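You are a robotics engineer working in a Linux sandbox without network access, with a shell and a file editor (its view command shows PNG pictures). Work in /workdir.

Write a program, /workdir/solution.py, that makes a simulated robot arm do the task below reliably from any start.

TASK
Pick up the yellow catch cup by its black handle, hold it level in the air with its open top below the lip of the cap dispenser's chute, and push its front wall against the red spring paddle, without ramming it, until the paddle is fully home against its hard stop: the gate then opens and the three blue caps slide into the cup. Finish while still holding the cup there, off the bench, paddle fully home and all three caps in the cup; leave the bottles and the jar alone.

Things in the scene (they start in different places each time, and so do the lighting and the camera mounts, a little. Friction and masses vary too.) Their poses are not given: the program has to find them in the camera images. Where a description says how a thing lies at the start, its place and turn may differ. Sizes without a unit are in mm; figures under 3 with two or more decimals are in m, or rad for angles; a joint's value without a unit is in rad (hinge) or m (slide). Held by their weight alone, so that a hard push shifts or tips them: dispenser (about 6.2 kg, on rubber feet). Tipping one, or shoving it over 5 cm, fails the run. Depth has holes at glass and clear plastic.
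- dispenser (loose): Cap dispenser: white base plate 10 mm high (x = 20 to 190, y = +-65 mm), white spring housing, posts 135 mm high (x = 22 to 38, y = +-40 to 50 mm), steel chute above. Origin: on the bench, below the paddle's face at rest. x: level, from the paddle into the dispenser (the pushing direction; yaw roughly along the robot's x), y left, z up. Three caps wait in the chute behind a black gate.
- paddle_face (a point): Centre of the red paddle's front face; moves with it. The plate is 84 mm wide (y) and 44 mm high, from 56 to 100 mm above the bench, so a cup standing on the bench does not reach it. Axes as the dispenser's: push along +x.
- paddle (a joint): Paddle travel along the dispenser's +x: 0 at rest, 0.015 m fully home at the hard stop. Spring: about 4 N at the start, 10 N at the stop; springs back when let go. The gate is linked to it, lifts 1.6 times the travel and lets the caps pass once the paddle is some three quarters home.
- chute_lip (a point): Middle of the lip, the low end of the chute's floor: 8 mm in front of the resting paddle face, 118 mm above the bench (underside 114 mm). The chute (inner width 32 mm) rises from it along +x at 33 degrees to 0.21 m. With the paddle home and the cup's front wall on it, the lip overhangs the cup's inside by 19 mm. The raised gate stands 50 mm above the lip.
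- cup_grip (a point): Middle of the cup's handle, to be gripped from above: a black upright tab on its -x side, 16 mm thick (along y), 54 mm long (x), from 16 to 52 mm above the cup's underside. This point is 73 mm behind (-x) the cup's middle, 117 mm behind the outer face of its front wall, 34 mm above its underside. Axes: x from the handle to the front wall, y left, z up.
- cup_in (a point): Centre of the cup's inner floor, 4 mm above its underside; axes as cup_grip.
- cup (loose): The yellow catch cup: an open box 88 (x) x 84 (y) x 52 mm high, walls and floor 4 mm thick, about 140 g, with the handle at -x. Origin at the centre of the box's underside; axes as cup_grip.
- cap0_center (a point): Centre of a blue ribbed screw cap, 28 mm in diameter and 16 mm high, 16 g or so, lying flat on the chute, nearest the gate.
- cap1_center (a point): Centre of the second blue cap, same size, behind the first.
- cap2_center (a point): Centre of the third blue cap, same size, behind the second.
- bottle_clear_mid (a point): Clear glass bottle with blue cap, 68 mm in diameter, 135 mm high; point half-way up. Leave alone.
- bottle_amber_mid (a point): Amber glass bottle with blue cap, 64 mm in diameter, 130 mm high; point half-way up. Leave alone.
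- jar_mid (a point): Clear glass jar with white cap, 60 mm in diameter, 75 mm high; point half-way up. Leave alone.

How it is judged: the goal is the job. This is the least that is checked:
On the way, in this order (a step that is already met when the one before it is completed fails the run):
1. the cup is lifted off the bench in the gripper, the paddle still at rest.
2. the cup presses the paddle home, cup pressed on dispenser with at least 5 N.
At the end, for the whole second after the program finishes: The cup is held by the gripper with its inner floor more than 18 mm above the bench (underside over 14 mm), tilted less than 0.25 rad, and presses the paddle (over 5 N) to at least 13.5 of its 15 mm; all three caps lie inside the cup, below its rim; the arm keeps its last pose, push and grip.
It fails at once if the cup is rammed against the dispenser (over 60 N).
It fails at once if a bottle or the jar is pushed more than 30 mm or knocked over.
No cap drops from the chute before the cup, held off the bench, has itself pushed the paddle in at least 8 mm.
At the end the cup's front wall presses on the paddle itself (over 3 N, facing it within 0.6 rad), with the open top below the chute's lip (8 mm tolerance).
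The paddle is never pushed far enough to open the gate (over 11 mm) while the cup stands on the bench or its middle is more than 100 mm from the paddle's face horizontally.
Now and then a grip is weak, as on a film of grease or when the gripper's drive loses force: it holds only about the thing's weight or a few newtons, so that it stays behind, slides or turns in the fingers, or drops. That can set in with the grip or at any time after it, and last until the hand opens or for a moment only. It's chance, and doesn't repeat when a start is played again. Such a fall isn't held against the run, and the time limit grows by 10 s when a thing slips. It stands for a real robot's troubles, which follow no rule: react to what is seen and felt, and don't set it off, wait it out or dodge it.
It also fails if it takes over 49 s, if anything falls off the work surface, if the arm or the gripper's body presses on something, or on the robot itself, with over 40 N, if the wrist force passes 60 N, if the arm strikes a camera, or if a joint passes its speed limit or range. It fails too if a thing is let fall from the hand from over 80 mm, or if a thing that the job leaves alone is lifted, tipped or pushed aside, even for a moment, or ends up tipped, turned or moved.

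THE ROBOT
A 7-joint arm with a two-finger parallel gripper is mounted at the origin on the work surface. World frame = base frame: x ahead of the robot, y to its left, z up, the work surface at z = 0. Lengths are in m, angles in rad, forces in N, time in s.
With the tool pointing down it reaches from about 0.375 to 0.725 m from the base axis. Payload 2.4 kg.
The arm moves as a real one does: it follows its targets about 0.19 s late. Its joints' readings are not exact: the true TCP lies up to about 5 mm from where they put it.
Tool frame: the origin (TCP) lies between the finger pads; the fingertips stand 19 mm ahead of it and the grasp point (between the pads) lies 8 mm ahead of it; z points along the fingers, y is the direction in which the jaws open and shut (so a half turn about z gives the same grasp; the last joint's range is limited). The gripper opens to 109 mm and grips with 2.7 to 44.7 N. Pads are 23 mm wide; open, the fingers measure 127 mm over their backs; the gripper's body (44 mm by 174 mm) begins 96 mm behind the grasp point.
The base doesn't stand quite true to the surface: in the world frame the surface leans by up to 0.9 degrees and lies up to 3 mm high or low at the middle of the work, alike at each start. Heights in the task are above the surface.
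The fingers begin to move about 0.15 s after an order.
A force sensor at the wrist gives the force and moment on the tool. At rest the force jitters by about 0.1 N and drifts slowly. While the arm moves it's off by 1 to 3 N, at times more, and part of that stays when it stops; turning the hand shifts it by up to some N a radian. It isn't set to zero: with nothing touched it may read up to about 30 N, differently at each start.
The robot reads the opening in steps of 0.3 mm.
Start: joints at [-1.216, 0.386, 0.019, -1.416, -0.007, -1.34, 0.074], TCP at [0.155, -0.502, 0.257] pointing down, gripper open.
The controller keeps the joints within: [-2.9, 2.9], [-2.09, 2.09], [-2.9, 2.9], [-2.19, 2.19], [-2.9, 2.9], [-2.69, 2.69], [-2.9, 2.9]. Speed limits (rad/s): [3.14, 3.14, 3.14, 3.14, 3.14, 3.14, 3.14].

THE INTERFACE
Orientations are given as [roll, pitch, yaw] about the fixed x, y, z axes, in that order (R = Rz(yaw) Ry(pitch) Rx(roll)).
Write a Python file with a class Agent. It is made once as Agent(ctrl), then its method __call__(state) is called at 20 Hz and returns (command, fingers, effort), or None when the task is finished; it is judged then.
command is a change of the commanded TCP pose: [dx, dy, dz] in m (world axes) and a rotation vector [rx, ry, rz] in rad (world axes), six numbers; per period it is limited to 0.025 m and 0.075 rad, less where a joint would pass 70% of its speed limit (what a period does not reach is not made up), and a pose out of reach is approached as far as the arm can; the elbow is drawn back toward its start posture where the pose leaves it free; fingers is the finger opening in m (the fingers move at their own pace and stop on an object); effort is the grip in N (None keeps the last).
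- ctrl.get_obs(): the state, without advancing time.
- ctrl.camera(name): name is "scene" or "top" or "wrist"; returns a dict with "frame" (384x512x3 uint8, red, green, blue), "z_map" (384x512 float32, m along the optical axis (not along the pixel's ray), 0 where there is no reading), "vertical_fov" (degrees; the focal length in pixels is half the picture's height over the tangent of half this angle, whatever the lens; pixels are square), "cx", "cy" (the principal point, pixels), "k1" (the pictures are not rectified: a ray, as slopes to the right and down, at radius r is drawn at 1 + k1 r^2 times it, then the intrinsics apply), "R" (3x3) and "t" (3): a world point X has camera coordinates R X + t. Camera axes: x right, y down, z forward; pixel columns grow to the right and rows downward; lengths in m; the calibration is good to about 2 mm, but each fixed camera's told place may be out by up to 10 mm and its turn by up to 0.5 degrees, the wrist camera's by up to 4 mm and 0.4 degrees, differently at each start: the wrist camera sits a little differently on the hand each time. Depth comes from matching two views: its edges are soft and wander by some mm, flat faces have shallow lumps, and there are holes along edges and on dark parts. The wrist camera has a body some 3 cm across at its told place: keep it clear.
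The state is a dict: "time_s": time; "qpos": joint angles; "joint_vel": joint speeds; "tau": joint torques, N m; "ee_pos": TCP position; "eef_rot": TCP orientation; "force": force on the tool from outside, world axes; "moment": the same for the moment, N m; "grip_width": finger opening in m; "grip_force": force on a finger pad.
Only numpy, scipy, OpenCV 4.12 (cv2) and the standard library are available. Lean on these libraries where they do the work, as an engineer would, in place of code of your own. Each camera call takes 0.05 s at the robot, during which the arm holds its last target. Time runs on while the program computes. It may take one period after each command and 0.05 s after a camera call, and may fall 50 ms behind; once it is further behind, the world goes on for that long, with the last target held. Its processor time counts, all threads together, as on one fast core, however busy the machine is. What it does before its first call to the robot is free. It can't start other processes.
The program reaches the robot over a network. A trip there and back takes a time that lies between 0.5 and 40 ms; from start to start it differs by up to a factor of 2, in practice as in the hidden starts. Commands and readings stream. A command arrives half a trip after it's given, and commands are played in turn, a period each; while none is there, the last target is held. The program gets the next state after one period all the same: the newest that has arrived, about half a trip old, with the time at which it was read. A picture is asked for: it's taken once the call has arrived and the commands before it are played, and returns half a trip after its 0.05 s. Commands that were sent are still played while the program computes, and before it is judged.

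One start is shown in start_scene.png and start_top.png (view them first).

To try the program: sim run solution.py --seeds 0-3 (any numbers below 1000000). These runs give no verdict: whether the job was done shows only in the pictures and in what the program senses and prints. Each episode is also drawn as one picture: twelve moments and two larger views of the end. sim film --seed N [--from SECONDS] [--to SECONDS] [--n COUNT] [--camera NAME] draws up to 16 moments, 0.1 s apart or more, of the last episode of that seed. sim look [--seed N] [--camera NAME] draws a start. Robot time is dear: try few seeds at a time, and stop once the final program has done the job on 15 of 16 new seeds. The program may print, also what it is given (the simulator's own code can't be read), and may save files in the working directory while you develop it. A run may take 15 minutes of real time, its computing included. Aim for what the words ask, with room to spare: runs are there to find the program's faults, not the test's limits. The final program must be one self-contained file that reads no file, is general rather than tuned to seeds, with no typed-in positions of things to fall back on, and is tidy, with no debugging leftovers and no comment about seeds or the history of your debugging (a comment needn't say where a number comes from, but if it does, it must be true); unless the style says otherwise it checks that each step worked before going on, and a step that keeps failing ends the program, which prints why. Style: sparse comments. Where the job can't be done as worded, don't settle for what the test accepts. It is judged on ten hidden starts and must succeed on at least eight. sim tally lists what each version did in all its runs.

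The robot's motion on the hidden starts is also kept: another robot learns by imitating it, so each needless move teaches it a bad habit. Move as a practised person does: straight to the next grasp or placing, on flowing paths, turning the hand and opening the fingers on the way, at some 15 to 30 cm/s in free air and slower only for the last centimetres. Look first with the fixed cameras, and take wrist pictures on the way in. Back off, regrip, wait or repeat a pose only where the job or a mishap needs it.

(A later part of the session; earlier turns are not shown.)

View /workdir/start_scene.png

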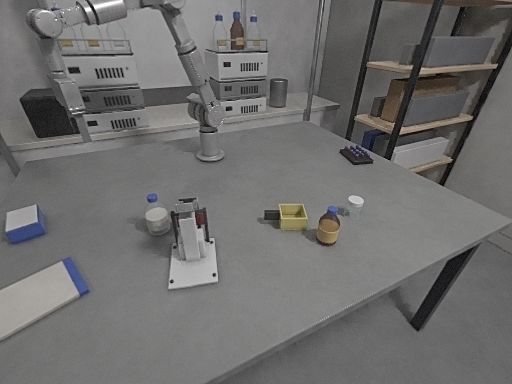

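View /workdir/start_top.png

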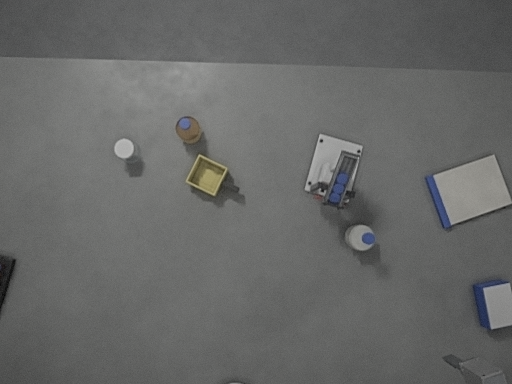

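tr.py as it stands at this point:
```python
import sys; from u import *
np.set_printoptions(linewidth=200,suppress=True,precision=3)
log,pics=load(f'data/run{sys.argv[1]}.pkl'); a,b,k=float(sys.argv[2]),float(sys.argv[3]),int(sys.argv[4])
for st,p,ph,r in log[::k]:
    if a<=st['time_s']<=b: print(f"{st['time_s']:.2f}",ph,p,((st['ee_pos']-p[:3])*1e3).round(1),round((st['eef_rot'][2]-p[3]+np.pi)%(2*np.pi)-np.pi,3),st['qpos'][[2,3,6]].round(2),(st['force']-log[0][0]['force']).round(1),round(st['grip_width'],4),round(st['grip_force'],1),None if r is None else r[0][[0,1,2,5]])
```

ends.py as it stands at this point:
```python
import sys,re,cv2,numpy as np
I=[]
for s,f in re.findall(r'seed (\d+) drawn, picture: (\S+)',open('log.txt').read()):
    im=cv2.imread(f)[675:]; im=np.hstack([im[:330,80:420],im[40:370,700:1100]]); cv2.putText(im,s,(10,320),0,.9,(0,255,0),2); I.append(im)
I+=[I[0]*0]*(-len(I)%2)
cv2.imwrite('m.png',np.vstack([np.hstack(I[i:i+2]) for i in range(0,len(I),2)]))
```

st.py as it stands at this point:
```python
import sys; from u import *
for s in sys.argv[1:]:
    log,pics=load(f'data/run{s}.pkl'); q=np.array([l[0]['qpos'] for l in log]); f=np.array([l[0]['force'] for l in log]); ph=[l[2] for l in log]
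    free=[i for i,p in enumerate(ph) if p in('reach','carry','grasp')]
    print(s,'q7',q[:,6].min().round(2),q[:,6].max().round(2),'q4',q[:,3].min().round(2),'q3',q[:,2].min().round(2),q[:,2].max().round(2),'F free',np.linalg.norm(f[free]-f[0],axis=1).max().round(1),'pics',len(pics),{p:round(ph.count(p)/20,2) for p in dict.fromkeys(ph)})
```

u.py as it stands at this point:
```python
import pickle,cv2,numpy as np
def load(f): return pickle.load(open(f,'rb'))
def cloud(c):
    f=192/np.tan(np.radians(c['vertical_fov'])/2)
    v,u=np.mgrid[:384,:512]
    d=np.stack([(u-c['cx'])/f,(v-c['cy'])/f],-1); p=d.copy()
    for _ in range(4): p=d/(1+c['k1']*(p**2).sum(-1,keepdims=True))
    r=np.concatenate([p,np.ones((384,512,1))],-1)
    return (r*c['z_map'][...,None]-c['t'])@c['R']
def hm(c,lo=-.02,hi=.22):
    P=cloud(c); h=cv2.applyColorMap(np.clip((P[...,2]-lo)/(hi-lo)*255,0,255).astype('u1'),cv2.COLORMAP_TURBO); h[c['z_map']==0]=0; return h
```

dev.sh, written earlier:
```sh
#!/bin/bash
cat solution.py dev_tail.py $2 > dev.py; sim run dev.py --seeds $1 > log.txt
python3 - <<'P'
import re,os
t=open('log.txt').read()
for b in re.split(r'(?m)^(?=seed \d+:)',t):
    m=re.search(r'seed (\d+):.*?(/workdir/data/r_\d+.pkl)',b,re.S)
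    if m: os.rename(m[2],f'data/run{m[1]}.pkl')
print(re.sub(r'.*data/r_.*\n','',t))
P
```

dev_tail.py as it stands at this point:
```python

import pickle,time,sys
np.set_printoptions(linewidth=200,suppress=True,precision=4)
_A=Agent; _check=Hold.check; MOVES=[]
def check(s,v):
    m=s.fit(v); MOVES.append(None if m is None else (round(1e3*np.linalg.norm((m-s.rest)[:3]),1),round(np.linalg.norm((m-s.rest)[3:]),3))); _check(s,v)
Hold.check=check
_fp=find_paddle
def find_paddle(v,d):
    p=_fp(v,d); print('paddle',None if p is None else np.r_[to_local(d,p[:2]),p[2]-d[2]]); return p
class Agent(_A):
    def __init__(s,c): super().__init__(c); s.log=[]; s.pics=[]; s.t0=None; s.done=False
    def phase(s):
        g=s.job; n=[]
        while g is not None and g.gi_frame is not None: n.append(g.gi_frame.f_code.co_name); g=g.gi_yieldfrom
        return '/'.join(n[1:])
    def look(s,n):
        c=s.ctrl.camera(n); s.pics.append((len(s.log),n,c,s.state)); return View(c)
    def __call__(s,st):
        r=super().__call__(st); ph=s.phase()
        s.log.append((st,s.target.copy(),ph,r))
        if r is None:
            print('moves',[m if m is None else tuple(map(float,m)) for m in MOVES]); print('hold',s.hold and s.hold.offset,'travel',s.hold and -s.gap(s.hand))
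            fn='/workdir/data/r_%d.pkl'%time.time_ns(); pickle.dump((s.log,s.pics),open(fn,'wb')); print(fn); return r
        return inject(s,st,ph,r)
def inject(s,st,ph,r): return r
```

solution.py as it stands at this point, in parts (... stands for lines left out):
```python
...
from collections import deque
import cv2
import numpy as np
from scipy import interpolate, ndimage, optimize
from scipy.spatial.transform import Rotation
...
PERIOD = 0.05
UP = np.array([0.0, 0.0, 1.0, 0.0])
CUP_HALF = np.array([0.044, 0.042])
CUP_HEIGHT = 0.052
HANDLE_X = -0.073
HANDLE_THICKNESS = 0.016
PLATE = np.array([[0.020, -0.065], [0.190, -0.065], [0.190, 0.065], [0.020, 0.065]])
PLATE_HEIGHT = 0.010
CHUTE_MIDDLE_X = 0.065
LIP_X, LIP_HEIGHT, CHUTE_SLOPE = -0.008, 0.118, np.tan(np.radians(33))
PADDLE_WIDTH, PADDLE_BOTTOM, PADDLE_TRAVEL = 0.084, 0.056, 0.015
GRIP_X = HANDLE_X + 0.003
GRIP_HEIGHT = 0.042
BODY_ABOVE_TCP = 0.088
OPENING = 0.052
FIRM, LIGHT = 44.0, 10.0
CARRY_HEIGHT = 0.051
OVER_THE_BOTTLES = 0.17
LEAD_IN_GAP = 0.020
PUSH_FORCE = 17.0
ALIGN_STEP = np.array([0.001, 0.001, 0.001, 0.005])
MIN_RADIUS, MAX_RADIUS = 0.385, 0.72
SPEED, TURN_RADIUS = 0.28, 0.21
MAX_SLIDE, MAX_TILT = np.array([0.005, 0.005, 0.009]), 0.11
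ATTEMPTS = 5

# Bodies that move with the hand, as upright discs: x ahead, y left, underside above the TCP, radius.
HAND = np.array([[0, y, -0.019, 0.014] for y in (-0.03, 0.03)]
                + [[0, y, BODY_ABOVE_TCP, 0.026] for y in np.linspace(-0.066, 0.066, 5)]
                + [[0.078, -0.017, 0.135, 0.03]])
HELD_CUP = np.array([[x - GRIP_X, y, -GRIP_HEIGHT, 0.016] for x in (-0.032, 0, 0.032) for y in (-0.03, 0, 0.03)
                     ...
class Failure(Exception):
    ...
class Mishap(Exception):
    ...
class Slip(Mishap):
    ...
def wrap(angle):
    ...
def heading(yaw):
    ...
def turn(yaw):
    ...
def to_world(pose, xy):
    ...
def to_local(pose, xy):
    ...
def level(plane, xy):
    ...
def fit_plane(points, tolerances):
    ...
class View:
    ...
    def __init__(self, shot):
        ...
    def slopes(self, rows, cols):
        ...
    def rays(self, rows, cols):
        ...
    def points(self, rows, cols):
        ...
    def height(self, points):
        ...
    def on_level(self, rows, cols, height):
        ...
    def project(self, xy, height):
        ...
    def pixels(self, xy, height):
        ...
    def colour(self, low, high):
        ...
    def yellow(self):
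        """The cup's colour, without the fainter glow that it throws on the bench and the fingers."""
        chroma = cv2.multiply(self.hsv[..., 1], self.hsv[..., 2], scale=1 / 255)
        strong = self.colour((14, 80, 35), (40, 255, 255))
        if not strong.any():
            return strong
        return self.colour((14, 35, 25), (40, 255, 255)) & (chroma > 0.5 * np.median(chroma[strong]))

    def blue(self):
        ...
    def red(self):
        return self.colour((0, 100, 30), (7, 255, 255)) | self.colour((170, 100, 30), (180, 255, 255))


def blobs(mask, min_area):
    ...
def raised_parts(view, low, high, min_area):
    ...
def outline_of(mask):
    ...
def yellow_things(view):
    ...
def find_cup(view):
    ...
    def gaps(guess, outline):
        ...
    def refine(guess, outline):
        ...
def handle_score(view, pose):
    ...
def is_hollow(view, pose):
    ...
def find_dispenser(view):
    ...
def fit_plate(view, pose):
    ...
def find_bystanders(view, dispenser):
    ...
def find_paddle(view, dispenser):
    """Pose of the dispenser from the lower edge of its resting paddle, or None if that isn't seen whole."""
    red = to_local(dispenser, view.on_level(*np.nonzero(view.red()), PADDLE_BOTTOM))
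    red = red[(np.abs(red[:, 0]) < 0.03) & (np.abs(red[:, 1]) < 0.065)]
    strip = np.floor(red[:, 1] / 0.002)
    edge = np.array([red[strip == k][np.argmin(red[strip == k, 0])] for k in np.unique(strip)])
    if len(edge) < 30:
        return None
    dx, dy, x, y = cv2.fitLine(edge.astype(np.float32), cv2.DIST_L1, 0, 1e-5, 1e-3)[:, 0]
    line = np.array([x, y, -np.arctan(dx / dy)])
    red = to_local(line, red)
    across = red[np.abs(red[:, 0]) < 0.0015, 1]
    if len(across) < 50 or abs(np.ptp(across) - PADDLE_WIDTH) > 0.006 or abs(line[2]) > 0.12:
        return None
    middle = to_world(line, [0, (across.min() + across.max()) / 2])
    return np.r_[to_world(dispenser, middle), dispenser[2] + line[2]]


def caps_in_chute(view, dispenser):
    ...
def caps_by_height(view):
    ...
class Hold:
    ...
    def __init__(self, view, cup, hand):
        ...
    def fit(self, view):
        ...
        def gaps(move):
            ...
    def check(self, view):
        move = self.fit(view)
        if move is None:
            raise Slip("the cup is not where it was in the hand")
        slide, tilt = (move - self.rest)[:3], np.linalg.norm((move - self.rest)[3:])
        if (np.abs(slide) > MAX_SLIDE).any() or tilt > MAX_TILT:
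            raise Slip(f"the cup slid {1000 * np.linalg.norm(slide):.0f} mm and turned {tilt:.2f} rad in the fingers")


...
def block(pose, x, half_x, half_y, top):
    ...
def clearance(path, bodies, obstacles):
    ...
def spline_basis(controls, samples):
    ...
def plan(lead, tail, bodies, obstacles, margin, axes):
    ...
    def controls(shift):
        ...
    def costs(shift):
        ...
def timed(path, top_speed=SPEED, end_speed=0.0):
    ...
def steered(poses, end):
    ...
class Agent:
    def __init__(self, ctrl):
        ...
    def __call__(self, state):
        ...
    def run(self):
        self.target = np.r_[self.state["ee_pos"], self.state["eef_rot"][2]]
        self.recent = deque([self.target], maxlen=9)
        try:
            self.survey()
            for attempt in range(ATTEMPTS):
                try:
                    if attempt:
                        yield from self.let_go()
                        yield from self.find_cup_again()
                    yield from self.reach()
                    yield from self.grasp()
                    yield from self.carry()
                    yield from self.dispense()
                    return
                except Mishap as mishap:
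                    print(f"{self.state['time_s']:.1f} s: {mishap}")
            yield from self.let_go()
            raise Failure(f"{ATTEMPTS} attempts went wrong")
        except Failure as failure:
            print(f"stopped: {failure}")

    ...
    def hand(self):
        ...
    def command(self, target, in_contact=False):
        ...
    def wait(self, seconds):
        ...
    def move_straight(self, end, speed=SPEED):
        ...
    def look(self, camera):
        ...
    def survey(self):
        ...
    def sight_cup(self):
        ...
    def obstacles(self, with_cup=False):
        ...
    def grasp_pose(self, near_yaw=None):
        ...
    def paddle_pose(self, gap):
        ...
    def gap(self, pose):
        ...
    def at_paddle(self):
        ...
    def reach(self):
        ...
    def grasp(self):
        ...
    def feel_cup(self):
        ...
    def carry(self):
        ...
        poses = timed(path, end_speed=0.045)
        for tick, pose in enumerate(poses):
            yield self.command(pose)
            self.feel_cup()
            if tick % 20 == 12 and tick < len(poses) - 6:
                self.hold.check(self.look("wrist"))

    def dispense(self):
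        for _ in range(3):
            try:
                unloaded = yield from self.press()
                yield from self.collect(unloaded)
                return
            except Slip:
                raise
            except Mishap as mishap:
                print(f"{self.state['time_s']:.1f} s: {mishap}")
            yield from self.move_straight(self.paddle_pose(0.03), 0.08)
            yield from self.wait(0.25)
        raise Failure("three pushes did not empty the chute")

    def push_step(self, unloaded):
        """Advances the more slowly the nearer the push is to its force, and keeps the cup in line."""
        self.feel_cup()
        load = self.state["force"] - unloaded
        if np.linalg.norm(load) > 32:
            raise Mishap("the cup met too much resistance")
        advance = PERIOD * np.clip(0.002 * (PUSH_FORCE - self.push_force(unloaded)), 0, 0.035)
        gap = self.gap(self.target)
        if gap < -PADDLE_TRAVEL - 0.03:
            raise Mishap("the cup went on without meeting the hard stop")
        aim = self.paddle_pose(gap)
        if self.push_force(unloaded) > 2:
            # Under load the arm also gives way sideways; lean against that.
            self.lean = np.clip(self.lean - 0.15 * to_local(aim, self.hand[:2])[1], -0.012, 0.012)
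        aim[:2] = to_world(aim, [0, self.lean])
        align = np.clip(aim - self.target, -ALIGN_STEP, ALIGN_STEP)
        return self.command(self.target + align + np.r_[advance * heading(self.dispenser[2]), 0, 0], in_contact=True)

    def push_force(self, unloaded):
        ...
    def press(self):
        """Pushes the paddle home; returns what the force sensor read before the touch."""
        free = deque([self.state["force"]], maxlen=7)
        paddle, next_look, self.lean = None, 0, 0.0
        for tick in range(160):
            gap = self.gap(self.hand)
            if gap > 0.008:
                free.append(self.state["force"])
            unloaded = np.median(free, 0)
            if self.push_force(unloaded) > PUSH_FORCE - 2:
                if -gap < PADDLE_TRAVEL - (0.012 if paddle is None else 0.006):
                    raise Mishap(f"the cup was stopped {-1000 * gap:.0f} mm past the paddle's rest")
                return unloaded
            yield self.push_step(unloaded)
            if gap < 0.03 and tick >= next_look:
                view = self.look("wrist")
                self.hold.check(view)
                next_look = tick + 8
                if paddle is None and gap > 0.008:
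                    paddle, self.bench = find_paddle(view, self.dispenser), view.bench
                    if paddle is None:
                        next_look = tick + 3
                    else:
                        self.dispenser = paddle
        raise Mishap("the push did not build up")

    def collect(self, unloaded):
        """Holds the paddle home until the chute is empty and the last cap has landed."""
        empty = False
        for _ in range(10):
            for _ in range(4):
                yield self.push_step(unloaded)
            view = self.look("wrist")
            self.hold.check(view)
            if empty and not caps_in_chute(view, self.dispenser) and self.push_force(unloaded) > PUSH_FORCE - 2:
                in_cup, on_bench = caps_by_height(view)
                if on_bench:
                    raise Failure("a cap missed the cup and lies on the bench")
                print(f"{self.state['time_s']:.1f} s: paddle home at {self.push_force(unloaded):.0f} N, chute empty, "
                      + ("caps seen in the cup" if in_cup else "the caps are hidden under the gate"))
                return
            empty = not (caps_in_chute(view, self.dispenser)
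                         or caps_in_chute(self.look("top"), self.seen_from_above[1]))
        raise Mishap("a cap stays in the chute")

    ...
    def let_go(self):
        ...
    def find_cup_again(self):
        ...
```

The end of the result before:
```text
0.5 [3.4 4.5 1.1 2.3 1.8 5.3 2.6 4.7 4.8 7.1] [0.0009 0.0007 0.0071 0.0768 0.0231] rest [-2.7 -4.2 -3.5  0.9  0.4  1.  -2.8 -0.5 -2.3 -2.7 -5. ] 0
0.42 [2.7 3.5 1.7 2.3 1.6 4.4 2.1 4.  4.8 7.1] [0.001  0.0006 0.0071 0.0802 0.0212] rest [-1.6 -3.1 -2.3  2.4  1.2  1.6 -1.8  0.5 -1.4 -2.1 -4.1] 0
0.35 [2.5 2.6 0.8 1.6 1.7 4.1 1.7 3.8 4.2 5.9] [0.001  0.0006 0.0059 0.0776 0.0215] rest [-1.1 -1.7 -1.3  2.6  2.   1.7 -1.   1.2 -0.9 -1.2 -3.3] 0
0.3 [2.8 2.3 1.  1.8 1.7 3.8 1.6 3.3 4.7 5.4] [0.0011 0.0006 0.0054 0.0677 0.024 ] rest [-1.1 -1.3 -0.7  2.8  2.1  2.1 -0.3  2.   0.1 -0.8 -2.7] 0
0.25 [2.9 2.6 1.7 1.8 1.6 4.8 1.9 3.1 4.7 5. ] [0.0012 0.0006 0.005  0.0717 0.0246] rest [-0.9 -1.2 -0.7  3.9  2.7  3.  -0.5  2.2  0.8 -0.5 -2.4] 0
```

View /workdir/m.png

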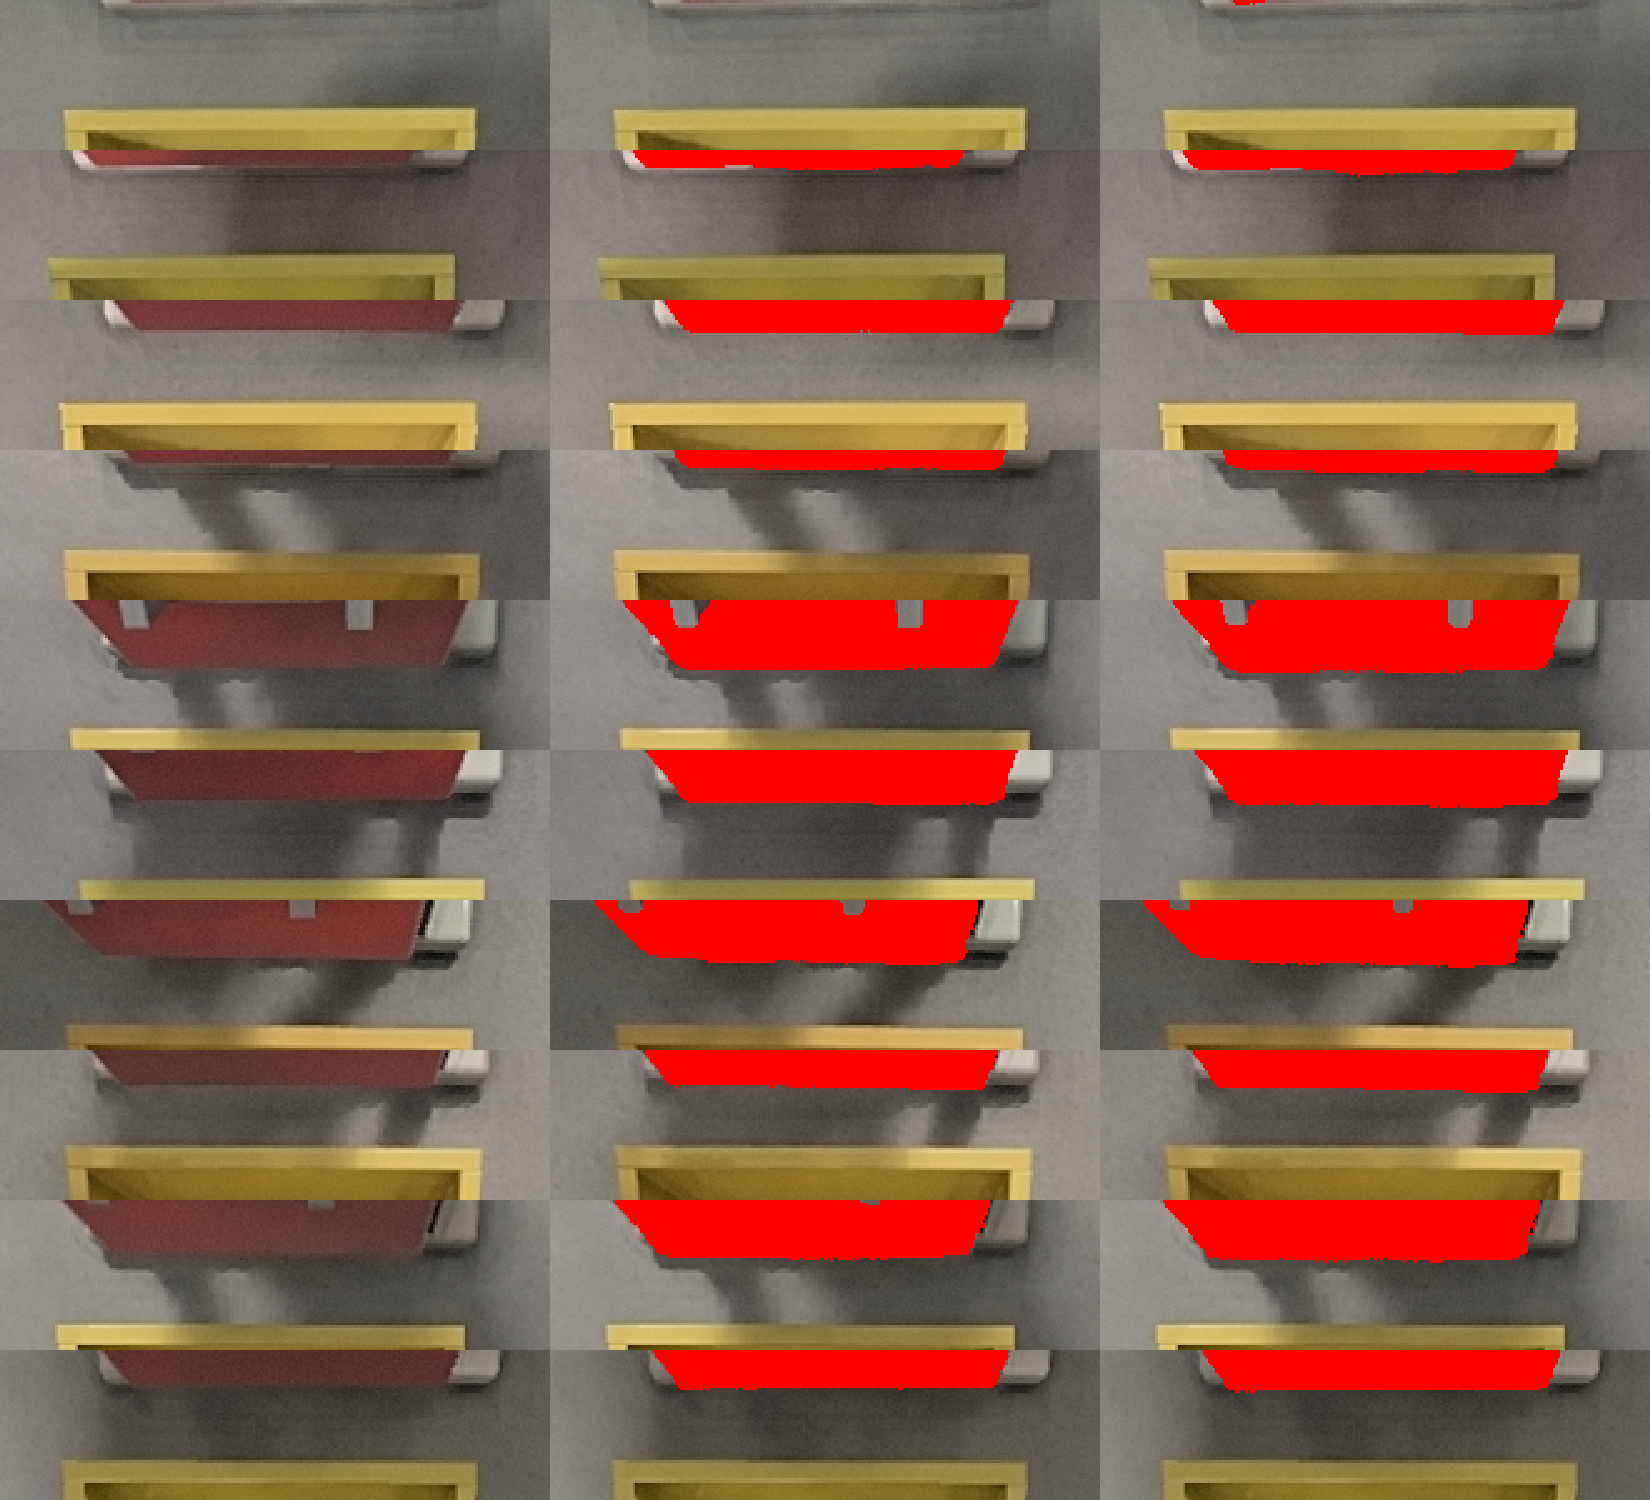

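```bash
cd /workdir; python3 - <<'E'
s=open('solution.py').read()
s=s.replace("chroma > 0.5 *","chroma > 0.36 *")
s=s.replace("self.colour((0, 100, 30), (7, 255, 255)) | self.colour((170, 100, 30), (180, 255, 255))","self.colour((0, 50, 30), (10, 255, 255)) | self.colour((165, 50, 30), (180, 255, 255))")
s=s.replace('''        slide, tilt = (move - self.rest)[:3], np.linalg.norm((move - self.rest)[3:])
''','''        move = move - self.rest
        slide = move[:3] + np.cross([0, move[3], move[4]], [CUP_HALF[0] - GRIP_X, 0, 0])
        tilt = np.linalg.norm(move[3:])
''').replace("np.array([0.005, 0.005, 0.009]), 0.11","np.array([0.005, 0.009, 0.008]), 0.15")
s=s.replace('''Slip(f"the cup slid {1000 * np.linalg.norm(slide):.0f} mm and turned {tilt:.2f} rad in the fingers")''','''Slip(f"the cup slipped: its front by {1000 * np.linalg.norm(slide):.0f} mm, turning {tilt:.2f} rad")''')
s=s.replace('''"""Pose of the dispenser from the lower edge of its resting paddle, or None if that isn't seen whole."""''','''"""The dispenser's place from the lower edge of its resting paddle, or None if that isn't seen whole."""''')
s=s.replace("abs(line[2]) > 0.12:","abs(line[2]) > 0.05:")
s=s.replace("    return np.r_[to_world(dispenser, middle), dispenser[2] + line[2]]","    return to_world(dispenser, middle)")
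s=s.replace("                        self.dispenser = paddle\n","                        self.dispenser[:2] = paddle\n")
s=s.replace('''        paddle, next_look, self.lean = None, 0, 0.0
''','''        paddle, next_look, self.lean = None, 0, 0.0
        untouched = self.hand
''')
s=s.replace('''            if self.push_force(unloaded) > PUSH_FORCE - 2:
                if -gap < PADDLE_TRAVEL - (0.012 if paddle is None else 0.006):
                    raise Mishap(f"the cup was stopped {-1000 * gap:.0f} mm past the paddle's rest")
                return unloaded
''','''            if self.push_force(unloaded) < 2:
                untouched = self.hand
            elif self.push_force(unloaded) > PUSH_FORCE - 2:
                travel = max(-gap, self.gap(untouched) - gap)
                if travel < PADDLE_TRAVEL - 0.004:
                    raise Mishap(f"the cup was stopped after {1000 * travel:.0f} mm of the paddle's travel")
                return unloaded
''')
a=s.index("    def dispense(self):"); b=s.index("    def push_step")
s=s[:a]+'''    def dispense(self):
        for attempt in range(PUSHES):
            if attempt:
                yield from self.move_straight(self.paddle_pose(0.026), 0.08)
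                yield from self.wait(0.3)
            try:
                unloaded = yield from self.press()
                yield from self.collect(unloaded)
                return
            except Slip:
                raise
            except Mishap as mishap:
                self.report(mishap)
        raise Failure(f"{PUSHES} pushes went wrong")

'''+s[b:]
s=s.replace("ATTEMPTS = 5","ATTEMPTS, PUSHES = 5, 3")
s=s.replace('''                    print(f"{self.state['time_s']:.1f} s: {mishap}")''','''                    self.report(mishap)''')
s=s.replace('''            print(f"stopped: {failure}")
''','''            self.report(f"stopped, because {failure}")

    def report(self, news):
        print(f"{self.state['time_s']:.1f} s: {news}")
''')
s=s.replace('''                print(f"{self.state['time_s']:.1f} s: paddle home at {self.push_force(unloaded):.0f} N, chute empty, "
                      + (''','''                self.report(f"paddle home at {self.push_force(unloaded):.0f} N, chute empty, "
                            + (''')
open('solution.py','w').write(s)
s=open('dev_tail.py').read()
s=s.replace("np.r_[to_local(d,p[:2]),p[2]-d[2]]","to_local(d,p)").replace("(round(1e3*np.linalg.norm((m-s.rest)[:3]),1),round(np.linalg.norm((m-s.rest)[3:]),3))","(round(1e3*(m-s.rest)[0],1),round(1e3*(m-s.rest)@[0,0,1,-.114,0],1),round((m-s.rest)[3],2))")
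open('dev_tail.py','w').write(s)
E
python3 tr.py 27 3.3 5.6 2 | cut -c1-170; ./dev.sh 44,43,50,60; python3 ends.py;python3 st.py 44 43 50 60
```

View /workdir/m.png

```text
3.36 reach [ 0.559  0.192  0.148 -2.6  ] [-24.5 -43.5  32.8] 0.084 [ 0.05 -1.47  2.87] [-0.1 -0.1 -0.2] 0.052 0.0 [ 0.003  0.006 -0.009 -0.012]
3.52 reach [ 0.562  0.199  0.129 -2.615] [-14.5 -21.6  35.6] 0.05 [-0.1  -1.39  2.89] [-0.9  0.5  0. ] 0.052 0.0 [ 0.001  0.003 -0.01  -0.006]
3.62 reach [ 0.562  0.204  0.11  -2.621] [ -8.1 -15.6  43. ] 0.039 [-0.16 -1.37  2.89] [-1.  -1.2 -1.1] 0.052 0.0 [-0.     0.002 -0.009 -0.003]
3.72 reach [ 0.561  0.206  0.094 -2.624] [-3.3 -9.7 43.3] 0.027 [-0.21 -1.36  2.89] [-1.  -0.3  0.4] 0.052 0.0 [-0.001  0.001 -0.008 -0.001]
3.82 reach [ 0.559  0.208  0.08  -2.626] [ 0.8 -4.8 40.9] 0.019 [-0.23 -1.36  2.89] [ 1.9 -0.4  0.2] 0.052 0.0 [-0.001  0.001 -0.007 -0.001]
3.92 reach [ 0.559  0.209  0.069 -2.627] [ 1.2 -1.9 35.8] 0.014 [-0.24 -1.38  2.89] [-1.2  0.4  0.3] 0.052 0.0 [-0.     0.    -0.005 -0.   ]
4.02 reach [ 0.559  0.209  0.06  -2.627] [ 0.3  0.2 29.9] 0.011 [-0.25 -1.39  2.89] [-0.1 -0.1 -0.2] 0.052 0.0 [ 0.     0.    -0.004 -0.   ]
4.12 reach [ 0.559  0.209  0.054 -2.627] [-0.6  0.6 23.5] 0.007 [-0.25 -1.41  2.89] [-1.  -0.   0.1] 0.052 0.0 [ 0.     0.    -0.003 -0.   ]
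4.22 reach [ 0.559  0.209  0.051 -2.627] [-1.1 -0.1 15.9] 0.005 [-0.25 -1.42  2.89] [-1.2  0.2 -0.3] 0.052 0.0 [ 0.     0.    -0.001 -0.   ]
4.32 reach [ 0.559  0.209  0.049 -2.627] [-1.2 -0.9 10.8] 0.004 [-0.25 -1.43  2.89] [-1.2  0.3  0.3] 0.052 0.0 [ 0.     0.    -0.001 -0.   ]
4.42 grasp [ 0.559  0.209  0.049 -2.627] [-0.7 -1.6  6.2] 0.002 [-0.25 -1.43  2.89] [-0.   0.6 -0.2] 0.052 0.0 [0. 0. 0. 0.]
4.52 grasp [ 0.559  0.209  0.049 -2.627] [-0.5 -1.8  3.4] 0.001 [-0.25 -1.43  2.88] [-0.3  0.6  0.3] 0.052 0.0 [0. 0. 0. 0.]
4.62 grasp [ 0.559  0.209  0.049 -2.627] [-0.4 -2.   2.1] 0.001 [-0.24 -1.43  2.88] [-0.5  0.6  0.1] 0.0441 0.0 [0. 0. 0. 0.]
4.72 grasp [ 0.559  0.209  0.049 -2.627] [-0.3 -2.   1.6] 0.001 [-0.24 -1.43  2.88] [-0.4 -0.  -0.3] 0.0301 0.0 [0. 0. 0. 0.]
4.82 carry [ 0.559  0.209  0.051 -2.626] [-0.3 -1.9 -0.4] -0.002 [-0.24 -1.43  2.89] [-0.3 -0.4  5.2] 0.0158 37.9 [-0.    -0.     0.002  0.   ]
4.98 carry [ 0.558  0.209  0.056 -2.624] [-0.2 -1.6 -5.4] -0.005 [-0.24 -1.43  2.89] [-0.6  0.1  3.5] 0.0158 43.9 [-0.    -0.     0.003  0.002]
5.08 carry [ 0.558  0.207  0.067 -2.61 ] [  0.7   0.4 -16.5] -0.018 [-0.24 -1.43  2.89] [-0.5  0.4  3.3] 0.0158 43.9 [-0.001 -0.001  0.006  0.01 ]
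5.18 carry [ 0.555  0.2    0.08  -2.564] [  1.5   5.7 -27.5] -0.055 [-0.24 -1.43  2.88] [-1.  -0.5 -1.2] 0.0158 43.9 [-0.002 -0.004  0.006  0.028]
5.28 carry [ 0.549  0.189  0.09  -2.481] [  6.4  15.5 -28. ] -0.128 [-0.24 -1.43  2.87] [ 0.7  1.2 -1.8] 0.0158 43.9 [-0.003 -0.006  0.005  0.046]
5.38 carry [ 0.543  0.175  0.096 -2.376] [ 12.8  25.4 -20.4] -0.193 [-0.24 -1.43  2.83] [0.9 0.1 0.4] 0.0158 43.9 [-0.003 -0.007  0.002  0.053]
5.48 carry [ 0.536  0.16   0.098 -2.268] [ 15.9  30.9 -12. ] -0.232 [-0.23 -1.45  2.76] [-0.7  0.2 -1.5] 0.0158 43.9 [-0.003 -0.007  0.001  0.054]
seed 44: ran (14.13 s)
  peaks (forces smoothed over 0.04 s; joint_speed as a share of its limit): {'wrist_N': 18.51, 'joint_speed': 0.57}
  printed:
    paddle [0.0048 0.0051]
    12.8 s: paddle home at 17 N, chute empty, caps seen in the cup
    moves [(0.1, -2.2, 0.03), (0.2, -2.5, 0.05), (0.1, -2.1, 0.04), (-0.0, -1.8, 0.03), (0.1, -2.3, 0.04), (0.0, -2.6, 0.05), (0.0, -2.5, 0.05), (0.0, -2.9, 0.05), (-0.0, -2.6, 0.05), (-0.3, -2.0, 0.04), (-0.3, -2.3, 0.05), (-0.3, -2.2, 0.05)]
    hold [-0.0693 -0.0034  0.0425  0.0088] travel 0.014862277087114963
seed 43: ran (13.09 s)
  peaks (forces smoothed over 0.04 s; joint_speed as a share of its limit): {'wrist_N': 17.13, 'joint_speed': 0.47}
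  printed:
    paddle [0.0069 0.0023]
    11.7 s: paddle home at 17 N, chute empty, caps seen in the cup
    moves [(0.0, -0.3, -0.0), (-0.1, 0.2, -0.02), (-0.1, 0.5, -0.03), (-0.2, 0.7, -0.03), (0.0, 0.6, -0.03), (-0.2, 0.8, -0.03), (-0.3, 0.9, -0.03), (-0.2, 0.2, -0.01), (-0.3, 1.4, -0.02), (-0.6, 2.0, -0.03), (-0.6, 2.1, -0.03)]
    hold [-0.0706 -0.0011  0.0432  0.013 ] travel 0.014041607833253276
seed 50: ran (10.24 s)
  peaks (forces smoothed over 0.04 s; joint_speed as a share of its limit): {'wrist_N': 17.2, 'joint_speed': 0.27}
  printed:
    paddle [ 0.0019 -0.0009]
    8.9 s: paddle home at 16 N, chute empty, caps seen in the cup
    moves [(0.0, -0.1, -0.01), (0.2, -0.7, 0.0), (0.4, -0.6, 0.01), (0.1, -0.8, 0.01), (0.2, -1.9, 0.04), (-0.1, -0.0, 0.01), (-0.3, 0.8, 0.0), (-0.2, 0.5, 0.01), (-0.5, 0.4, 0.0)]
    hold [-0.0711  0.001   0.0428 -0.002 ] travel 0.013582289405624006
seed 60: ran (12.74 s)
  peaks (forces smoothed over 0.04 s; joint_speed as a share of its limit): {'wrist_N': 17.92, 'joint_speed': 0.31}
  printed:
    paddle [0.0038 0.0005]
    11.4 s: paddle home at 17 N, chute empty, caps seen in the cup
    moves [(0.3, -1.6, 0.01), (0.2, -1.0, 0.01), (0.1, -0.3, -0.01), (0.1, -0.2, -0.02), (0.2, -0.5, -0.01), (0.0, 0.4, -0.02), (0.5, -1.9, 0.02), (-0.1, -1.1, 0.01), (-0.2, 0.1, -0.0), (-0.3, 0.6, -0.01), (-0.3, 0.9, -0.01)]
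    hold [-0.0711  0.0015  0.0429 -0.0014] travel 0.013906757688364012
seed 43 drawn, picture: /workdir/pics/film_29_43.png
seed 44 drawn, picture: /workdir/pics/film_29_44.png
seed 50 drawn, picture: /workdir/pics/film_29_50.png
seed 60 drawn, picture: /workdir/pics/film_29_60.png
4 run

44 q7 -2.53 0.08 q4 -1.82 q3 -0.29 0.54 F free 4.0 pics 16 {'reach': 5.35, 'grasp': 0.45, 'carry': 3.1, 'dispense/press': 2.55, 'dispense/collect': 0.4, '': 0.05}
43 q7 -0.8 2.89 q4 -2.04 q3 -0.21 0.21 F free 4.0 pics 15 {'reach': 4.1, 'grasp': 0.45, 'carry': 3.65, 'dispense/press': 2.4, 'dispense/collect': 0.4, '': 0.05}
50 q7 -0.11 0.6 q4 -1.93 q3 0.02 0.37 F free 4.5 pics 13 {'reach': 3.7, 'grasp': 0.45, 'carry': 1.6, 'dispense/press': 2.1, 'dispense/collect': 0.4, '': 0.05}
60 q7 -0.67 1.25 q4 -2.01 q3 0.0 0.39 F free 4.4 pics 15 {'reach': 4.45, 'grasp': 0.45, 'carry': 3.15, 'dispense/press': 2.2, 'dispense/collect': 0.4, '': 0.05}
```

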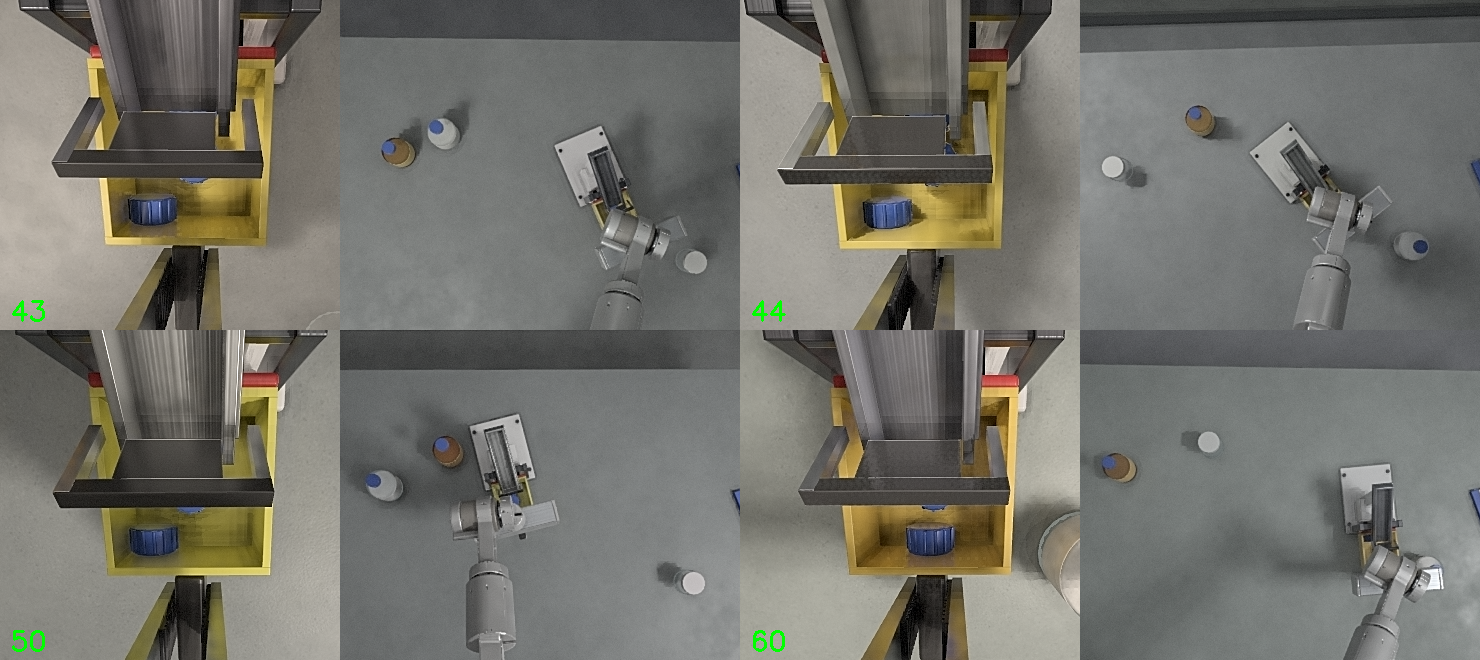

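```bash
cd /workdir; cat > inj.py <<'E'
_call=Agent.__call__
Z=dict(on=None,over=False,n=0)
def call(s,st):
    if Z['on'] is not None and not Z['over'] and st['grip_force']>0 and KIND=='weak': st=dict(st,grip_force=43.7)
    return _call(s,st)
Agent.__call__=call
def inject(s,st,ph,r):
    if Z['over']: return r
    if ph=='carry': Z['n']+=1
    go={'grasp':ph=='grasp','carry':Z['n']>26,'press':'press' in ph and s.gap(s.hand)<-0.003,'collect':'collect' in ph}[WHEN]
    if Z['on'] is None and go: Z['on']=st['time_s']; print('inject',KIND,WHEN,st['time_s'])
    if Z['on'] is None: return r
    if KIND=='drop':
        if st['time_s']>Z['on']+.25: Z['over']=True; return r
        return r[0],0.03,r[2]
    if r[1]>0.02: Z['over']=True; return r
    return r[0],r[1],EFF
E
run(){ (cat inj.py; echo "KIND,WHEN,EFF='$2','$3',${4:-2.7}") > inj_run.py; ./dev.sh $1 inj_run.py; cat log.txt >> all.txt; }; rm -f all.txt
run 4 weak grasp; run 5 weak carry; run 6 drop carry; run 8 weak press; run 9 drop press; cp all.txt log.txt; python3 ends.py; python3 -c "
from u import *
for s in (27,28,43): print(max(l[0]['qpos'][6] for l in load(f'data/run{s}.pkl')[0]))"
```

View /workdir/m.png

```text
seed 4: ran (14.92 s)
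  peaks (forces smoothed over 0.04 s; joint_speed as a share of its limit): {'wrist_N': 20.13, 'joint_speed': 0.29}
  printed:
    inject weak grasp 4.7583
    5.9 s: the cup slipped: its front by 46 mm, turning 0.39 rad
    paddle [0.0059 0.0073]
    13.6 s: paddle home at 18 N, chute empty, caps seen in the cup
    moves [(6.1, -46.0, 0.39), (0.1, -0.5, 0.0), (0.1, -2.6, 0.04), (-0.0, -0.8, 0.01), (0.1, -0.9, 0.01), (-0.3, -0.8, 0.01), (-0.2, -1.0, 0.02), (-0.1, -0.7, 0.03), (-0.4, -0.2, 0.01), (-0.6, 0.0, 0.01), (-0.6, 0.1, 0.01)]
    hold [-0.0721 -0.001   0.0426  0.003 ] travel 0.015527646421765415
seed 4 drawn, picture: /workdir/pics/film_30_4.png
1 run

seed 5: ran (14.46 s)
  peaks (forces smoothed over 0.04 s; joint_speed as a share of its limit): {'wrist_N': 18.66, 'joint_speed': 0.38}
  printed:
    inject weak carry 6.2167
    6.6 s: the cup slipped: its front by 48 mm, turning 0.32 rad
    paddle [ 0.0066 -0.0009]
    13.1 s: paddle home at 18 N, chute empty, caps seen in the cup
    moves [(0.2, -1.6, 0.02), (-4.5, -47.6, 0.32), (0.1, -0.3, 0.0), (0.0, -1.1, 0.0), (0.1, -1.4, 0.0), (0.2, -0.9, 0.01), (-0.4, -0.6, 0.01), (-0.2, -0.7, 0.02), (-0.4, 0.6, 0.0), (-0.6, 1.0, -0.0), (-0.8, 1.0, -0.0)]
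    hold [-0.0703  0.0001  0.0437 -0.0041] travel 0.015474158935507607
seed 5 drawn, picture: /workdir/pics/film_31_5.png
1 run

seed 6: ran (16.51 s)
  peaks (forces smoothed over 0.04 s; joint_speed as a share of its limit): {'wrist_N': 17.02, 'joint_speed': 0.36}
  printed:
    inject drop carry 6.3167
    6.7 s: the cup slipped: its front by 53 mm, turning 0.13 rad
    paddle [0.0026 0.0025]
    15.2 s: paddle home at 16 N, chute empty, caps seen in the cup
    moves [(-0.0, -0.5, -0.0), (-13.9, -50.6, -0.03), (-0.2, -0.1, -0.0), (0.1, -1.7, 0.03), (0.2, -1.7, 0.03), (0.0, -2.1, 0.04), (0.0, -2.3, 0.04), (-0.2, -1.2, 0.03), (-0.4, -0.6, 0.02), (-0.5, -0.8, 0.02)]
    hold [-0.0689  0.0004  0.0441 -0.005 ] travel 0.01498987115582344
seed 6 drawn, picture: /workdir/pics/film_32_6.png
1 run

seed 8: ran (18.15 s)
  peaks (forces smoothed over 0.04 s; joint_speed as a share of its limit): {'wrist_N': 17.36, 'joint_speed': 0.27}
  printed:
    paddle [0.0043 0.0037]
    inject weak press 9.1833
    9.4 s: the cup slipped: its front by 6 mm, turning 0.01 rad
    paddle [ 0.0003 -0.0004]
    16.8 s: paddle home at 17 N, chute empty, caps seen in the cup
    moves [(0.2, -0.7, 0.01), (-0.0, -0.2, -0.0), (0.0, 0.3, -0.01), (0.1, 0.3, -0.0), (-0.1, 0.1, -0.0), (-6.0, -1.4, 0.01), (0.0, -0.3, 0.0), (0.0, -0.6, 0.0), (0.1, -0.4, 0.0), (0.0, -0.6, 0.01), (-0.3, -0.3, 0.0), (-0.2, 0.3, 0.0), (-0.8, 0.6, 0.0), (-0.7, 0.5, -0.0)]
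    hold [-0.0707 -0.0018  0.0434 -0.0004] travel 0.015416050161455966
seed 8 drawn, picture: /workdir/pics/film_33_8.png
1 run

seed 9: ran (24.08 s)
  peaks (forces smoothed over 0.04 s; joint_speed as a share of its limit): {'wrist_N': 17.93, 'joint_speed': 0.42}
  printed:
    paddle [ 0.0054 -0.    ]
    inject drop press 8.475
    9.0 s: the cup slipped: its front by 21 mm, turning 0.05 rad
    15.5 s: the cup slipped: its front by 20 mm, turning 0.17 rad
    paddle [-0.      0.0003]
    22.7 s: paddle home at 17 N, chute empty, caps seen in the cup
    moves [(0.1, -0.3, 0.0), (-0.1, 0.9, -0.03), (-0.1, 0.3, -0.01), (-0.1, 0.1, -0.01), (-0.0, 0.2, -0.01), (-0.2, 0.2, -0.0), (-11.9, -10.7, -0.01), (0.1, -0.1, 0.0), (3.2, -20.2, 0.17), (0.1, -0.7, 0.0), (0.3, -1.1, 0.01), (0.5, -1.4, 0.01), (0.3, -1.7, 0.02), (0.4, -2.6, 0.04), (0.2, -1.4, 0.02), (-0.1, -0.5, 0.01), (-0.1, -0.3, 0.0), (-0.1, -0.4, 0.01)]
    hold [-0.0712  0.0009  0.0429 -0.013 ] travel 0.013253903416686138
seed 9 drawn, picture: /workdir/pics/film_34_9.png
1 run

2.8893610395261407
2.8941029706682224
2.8889907791271368
```

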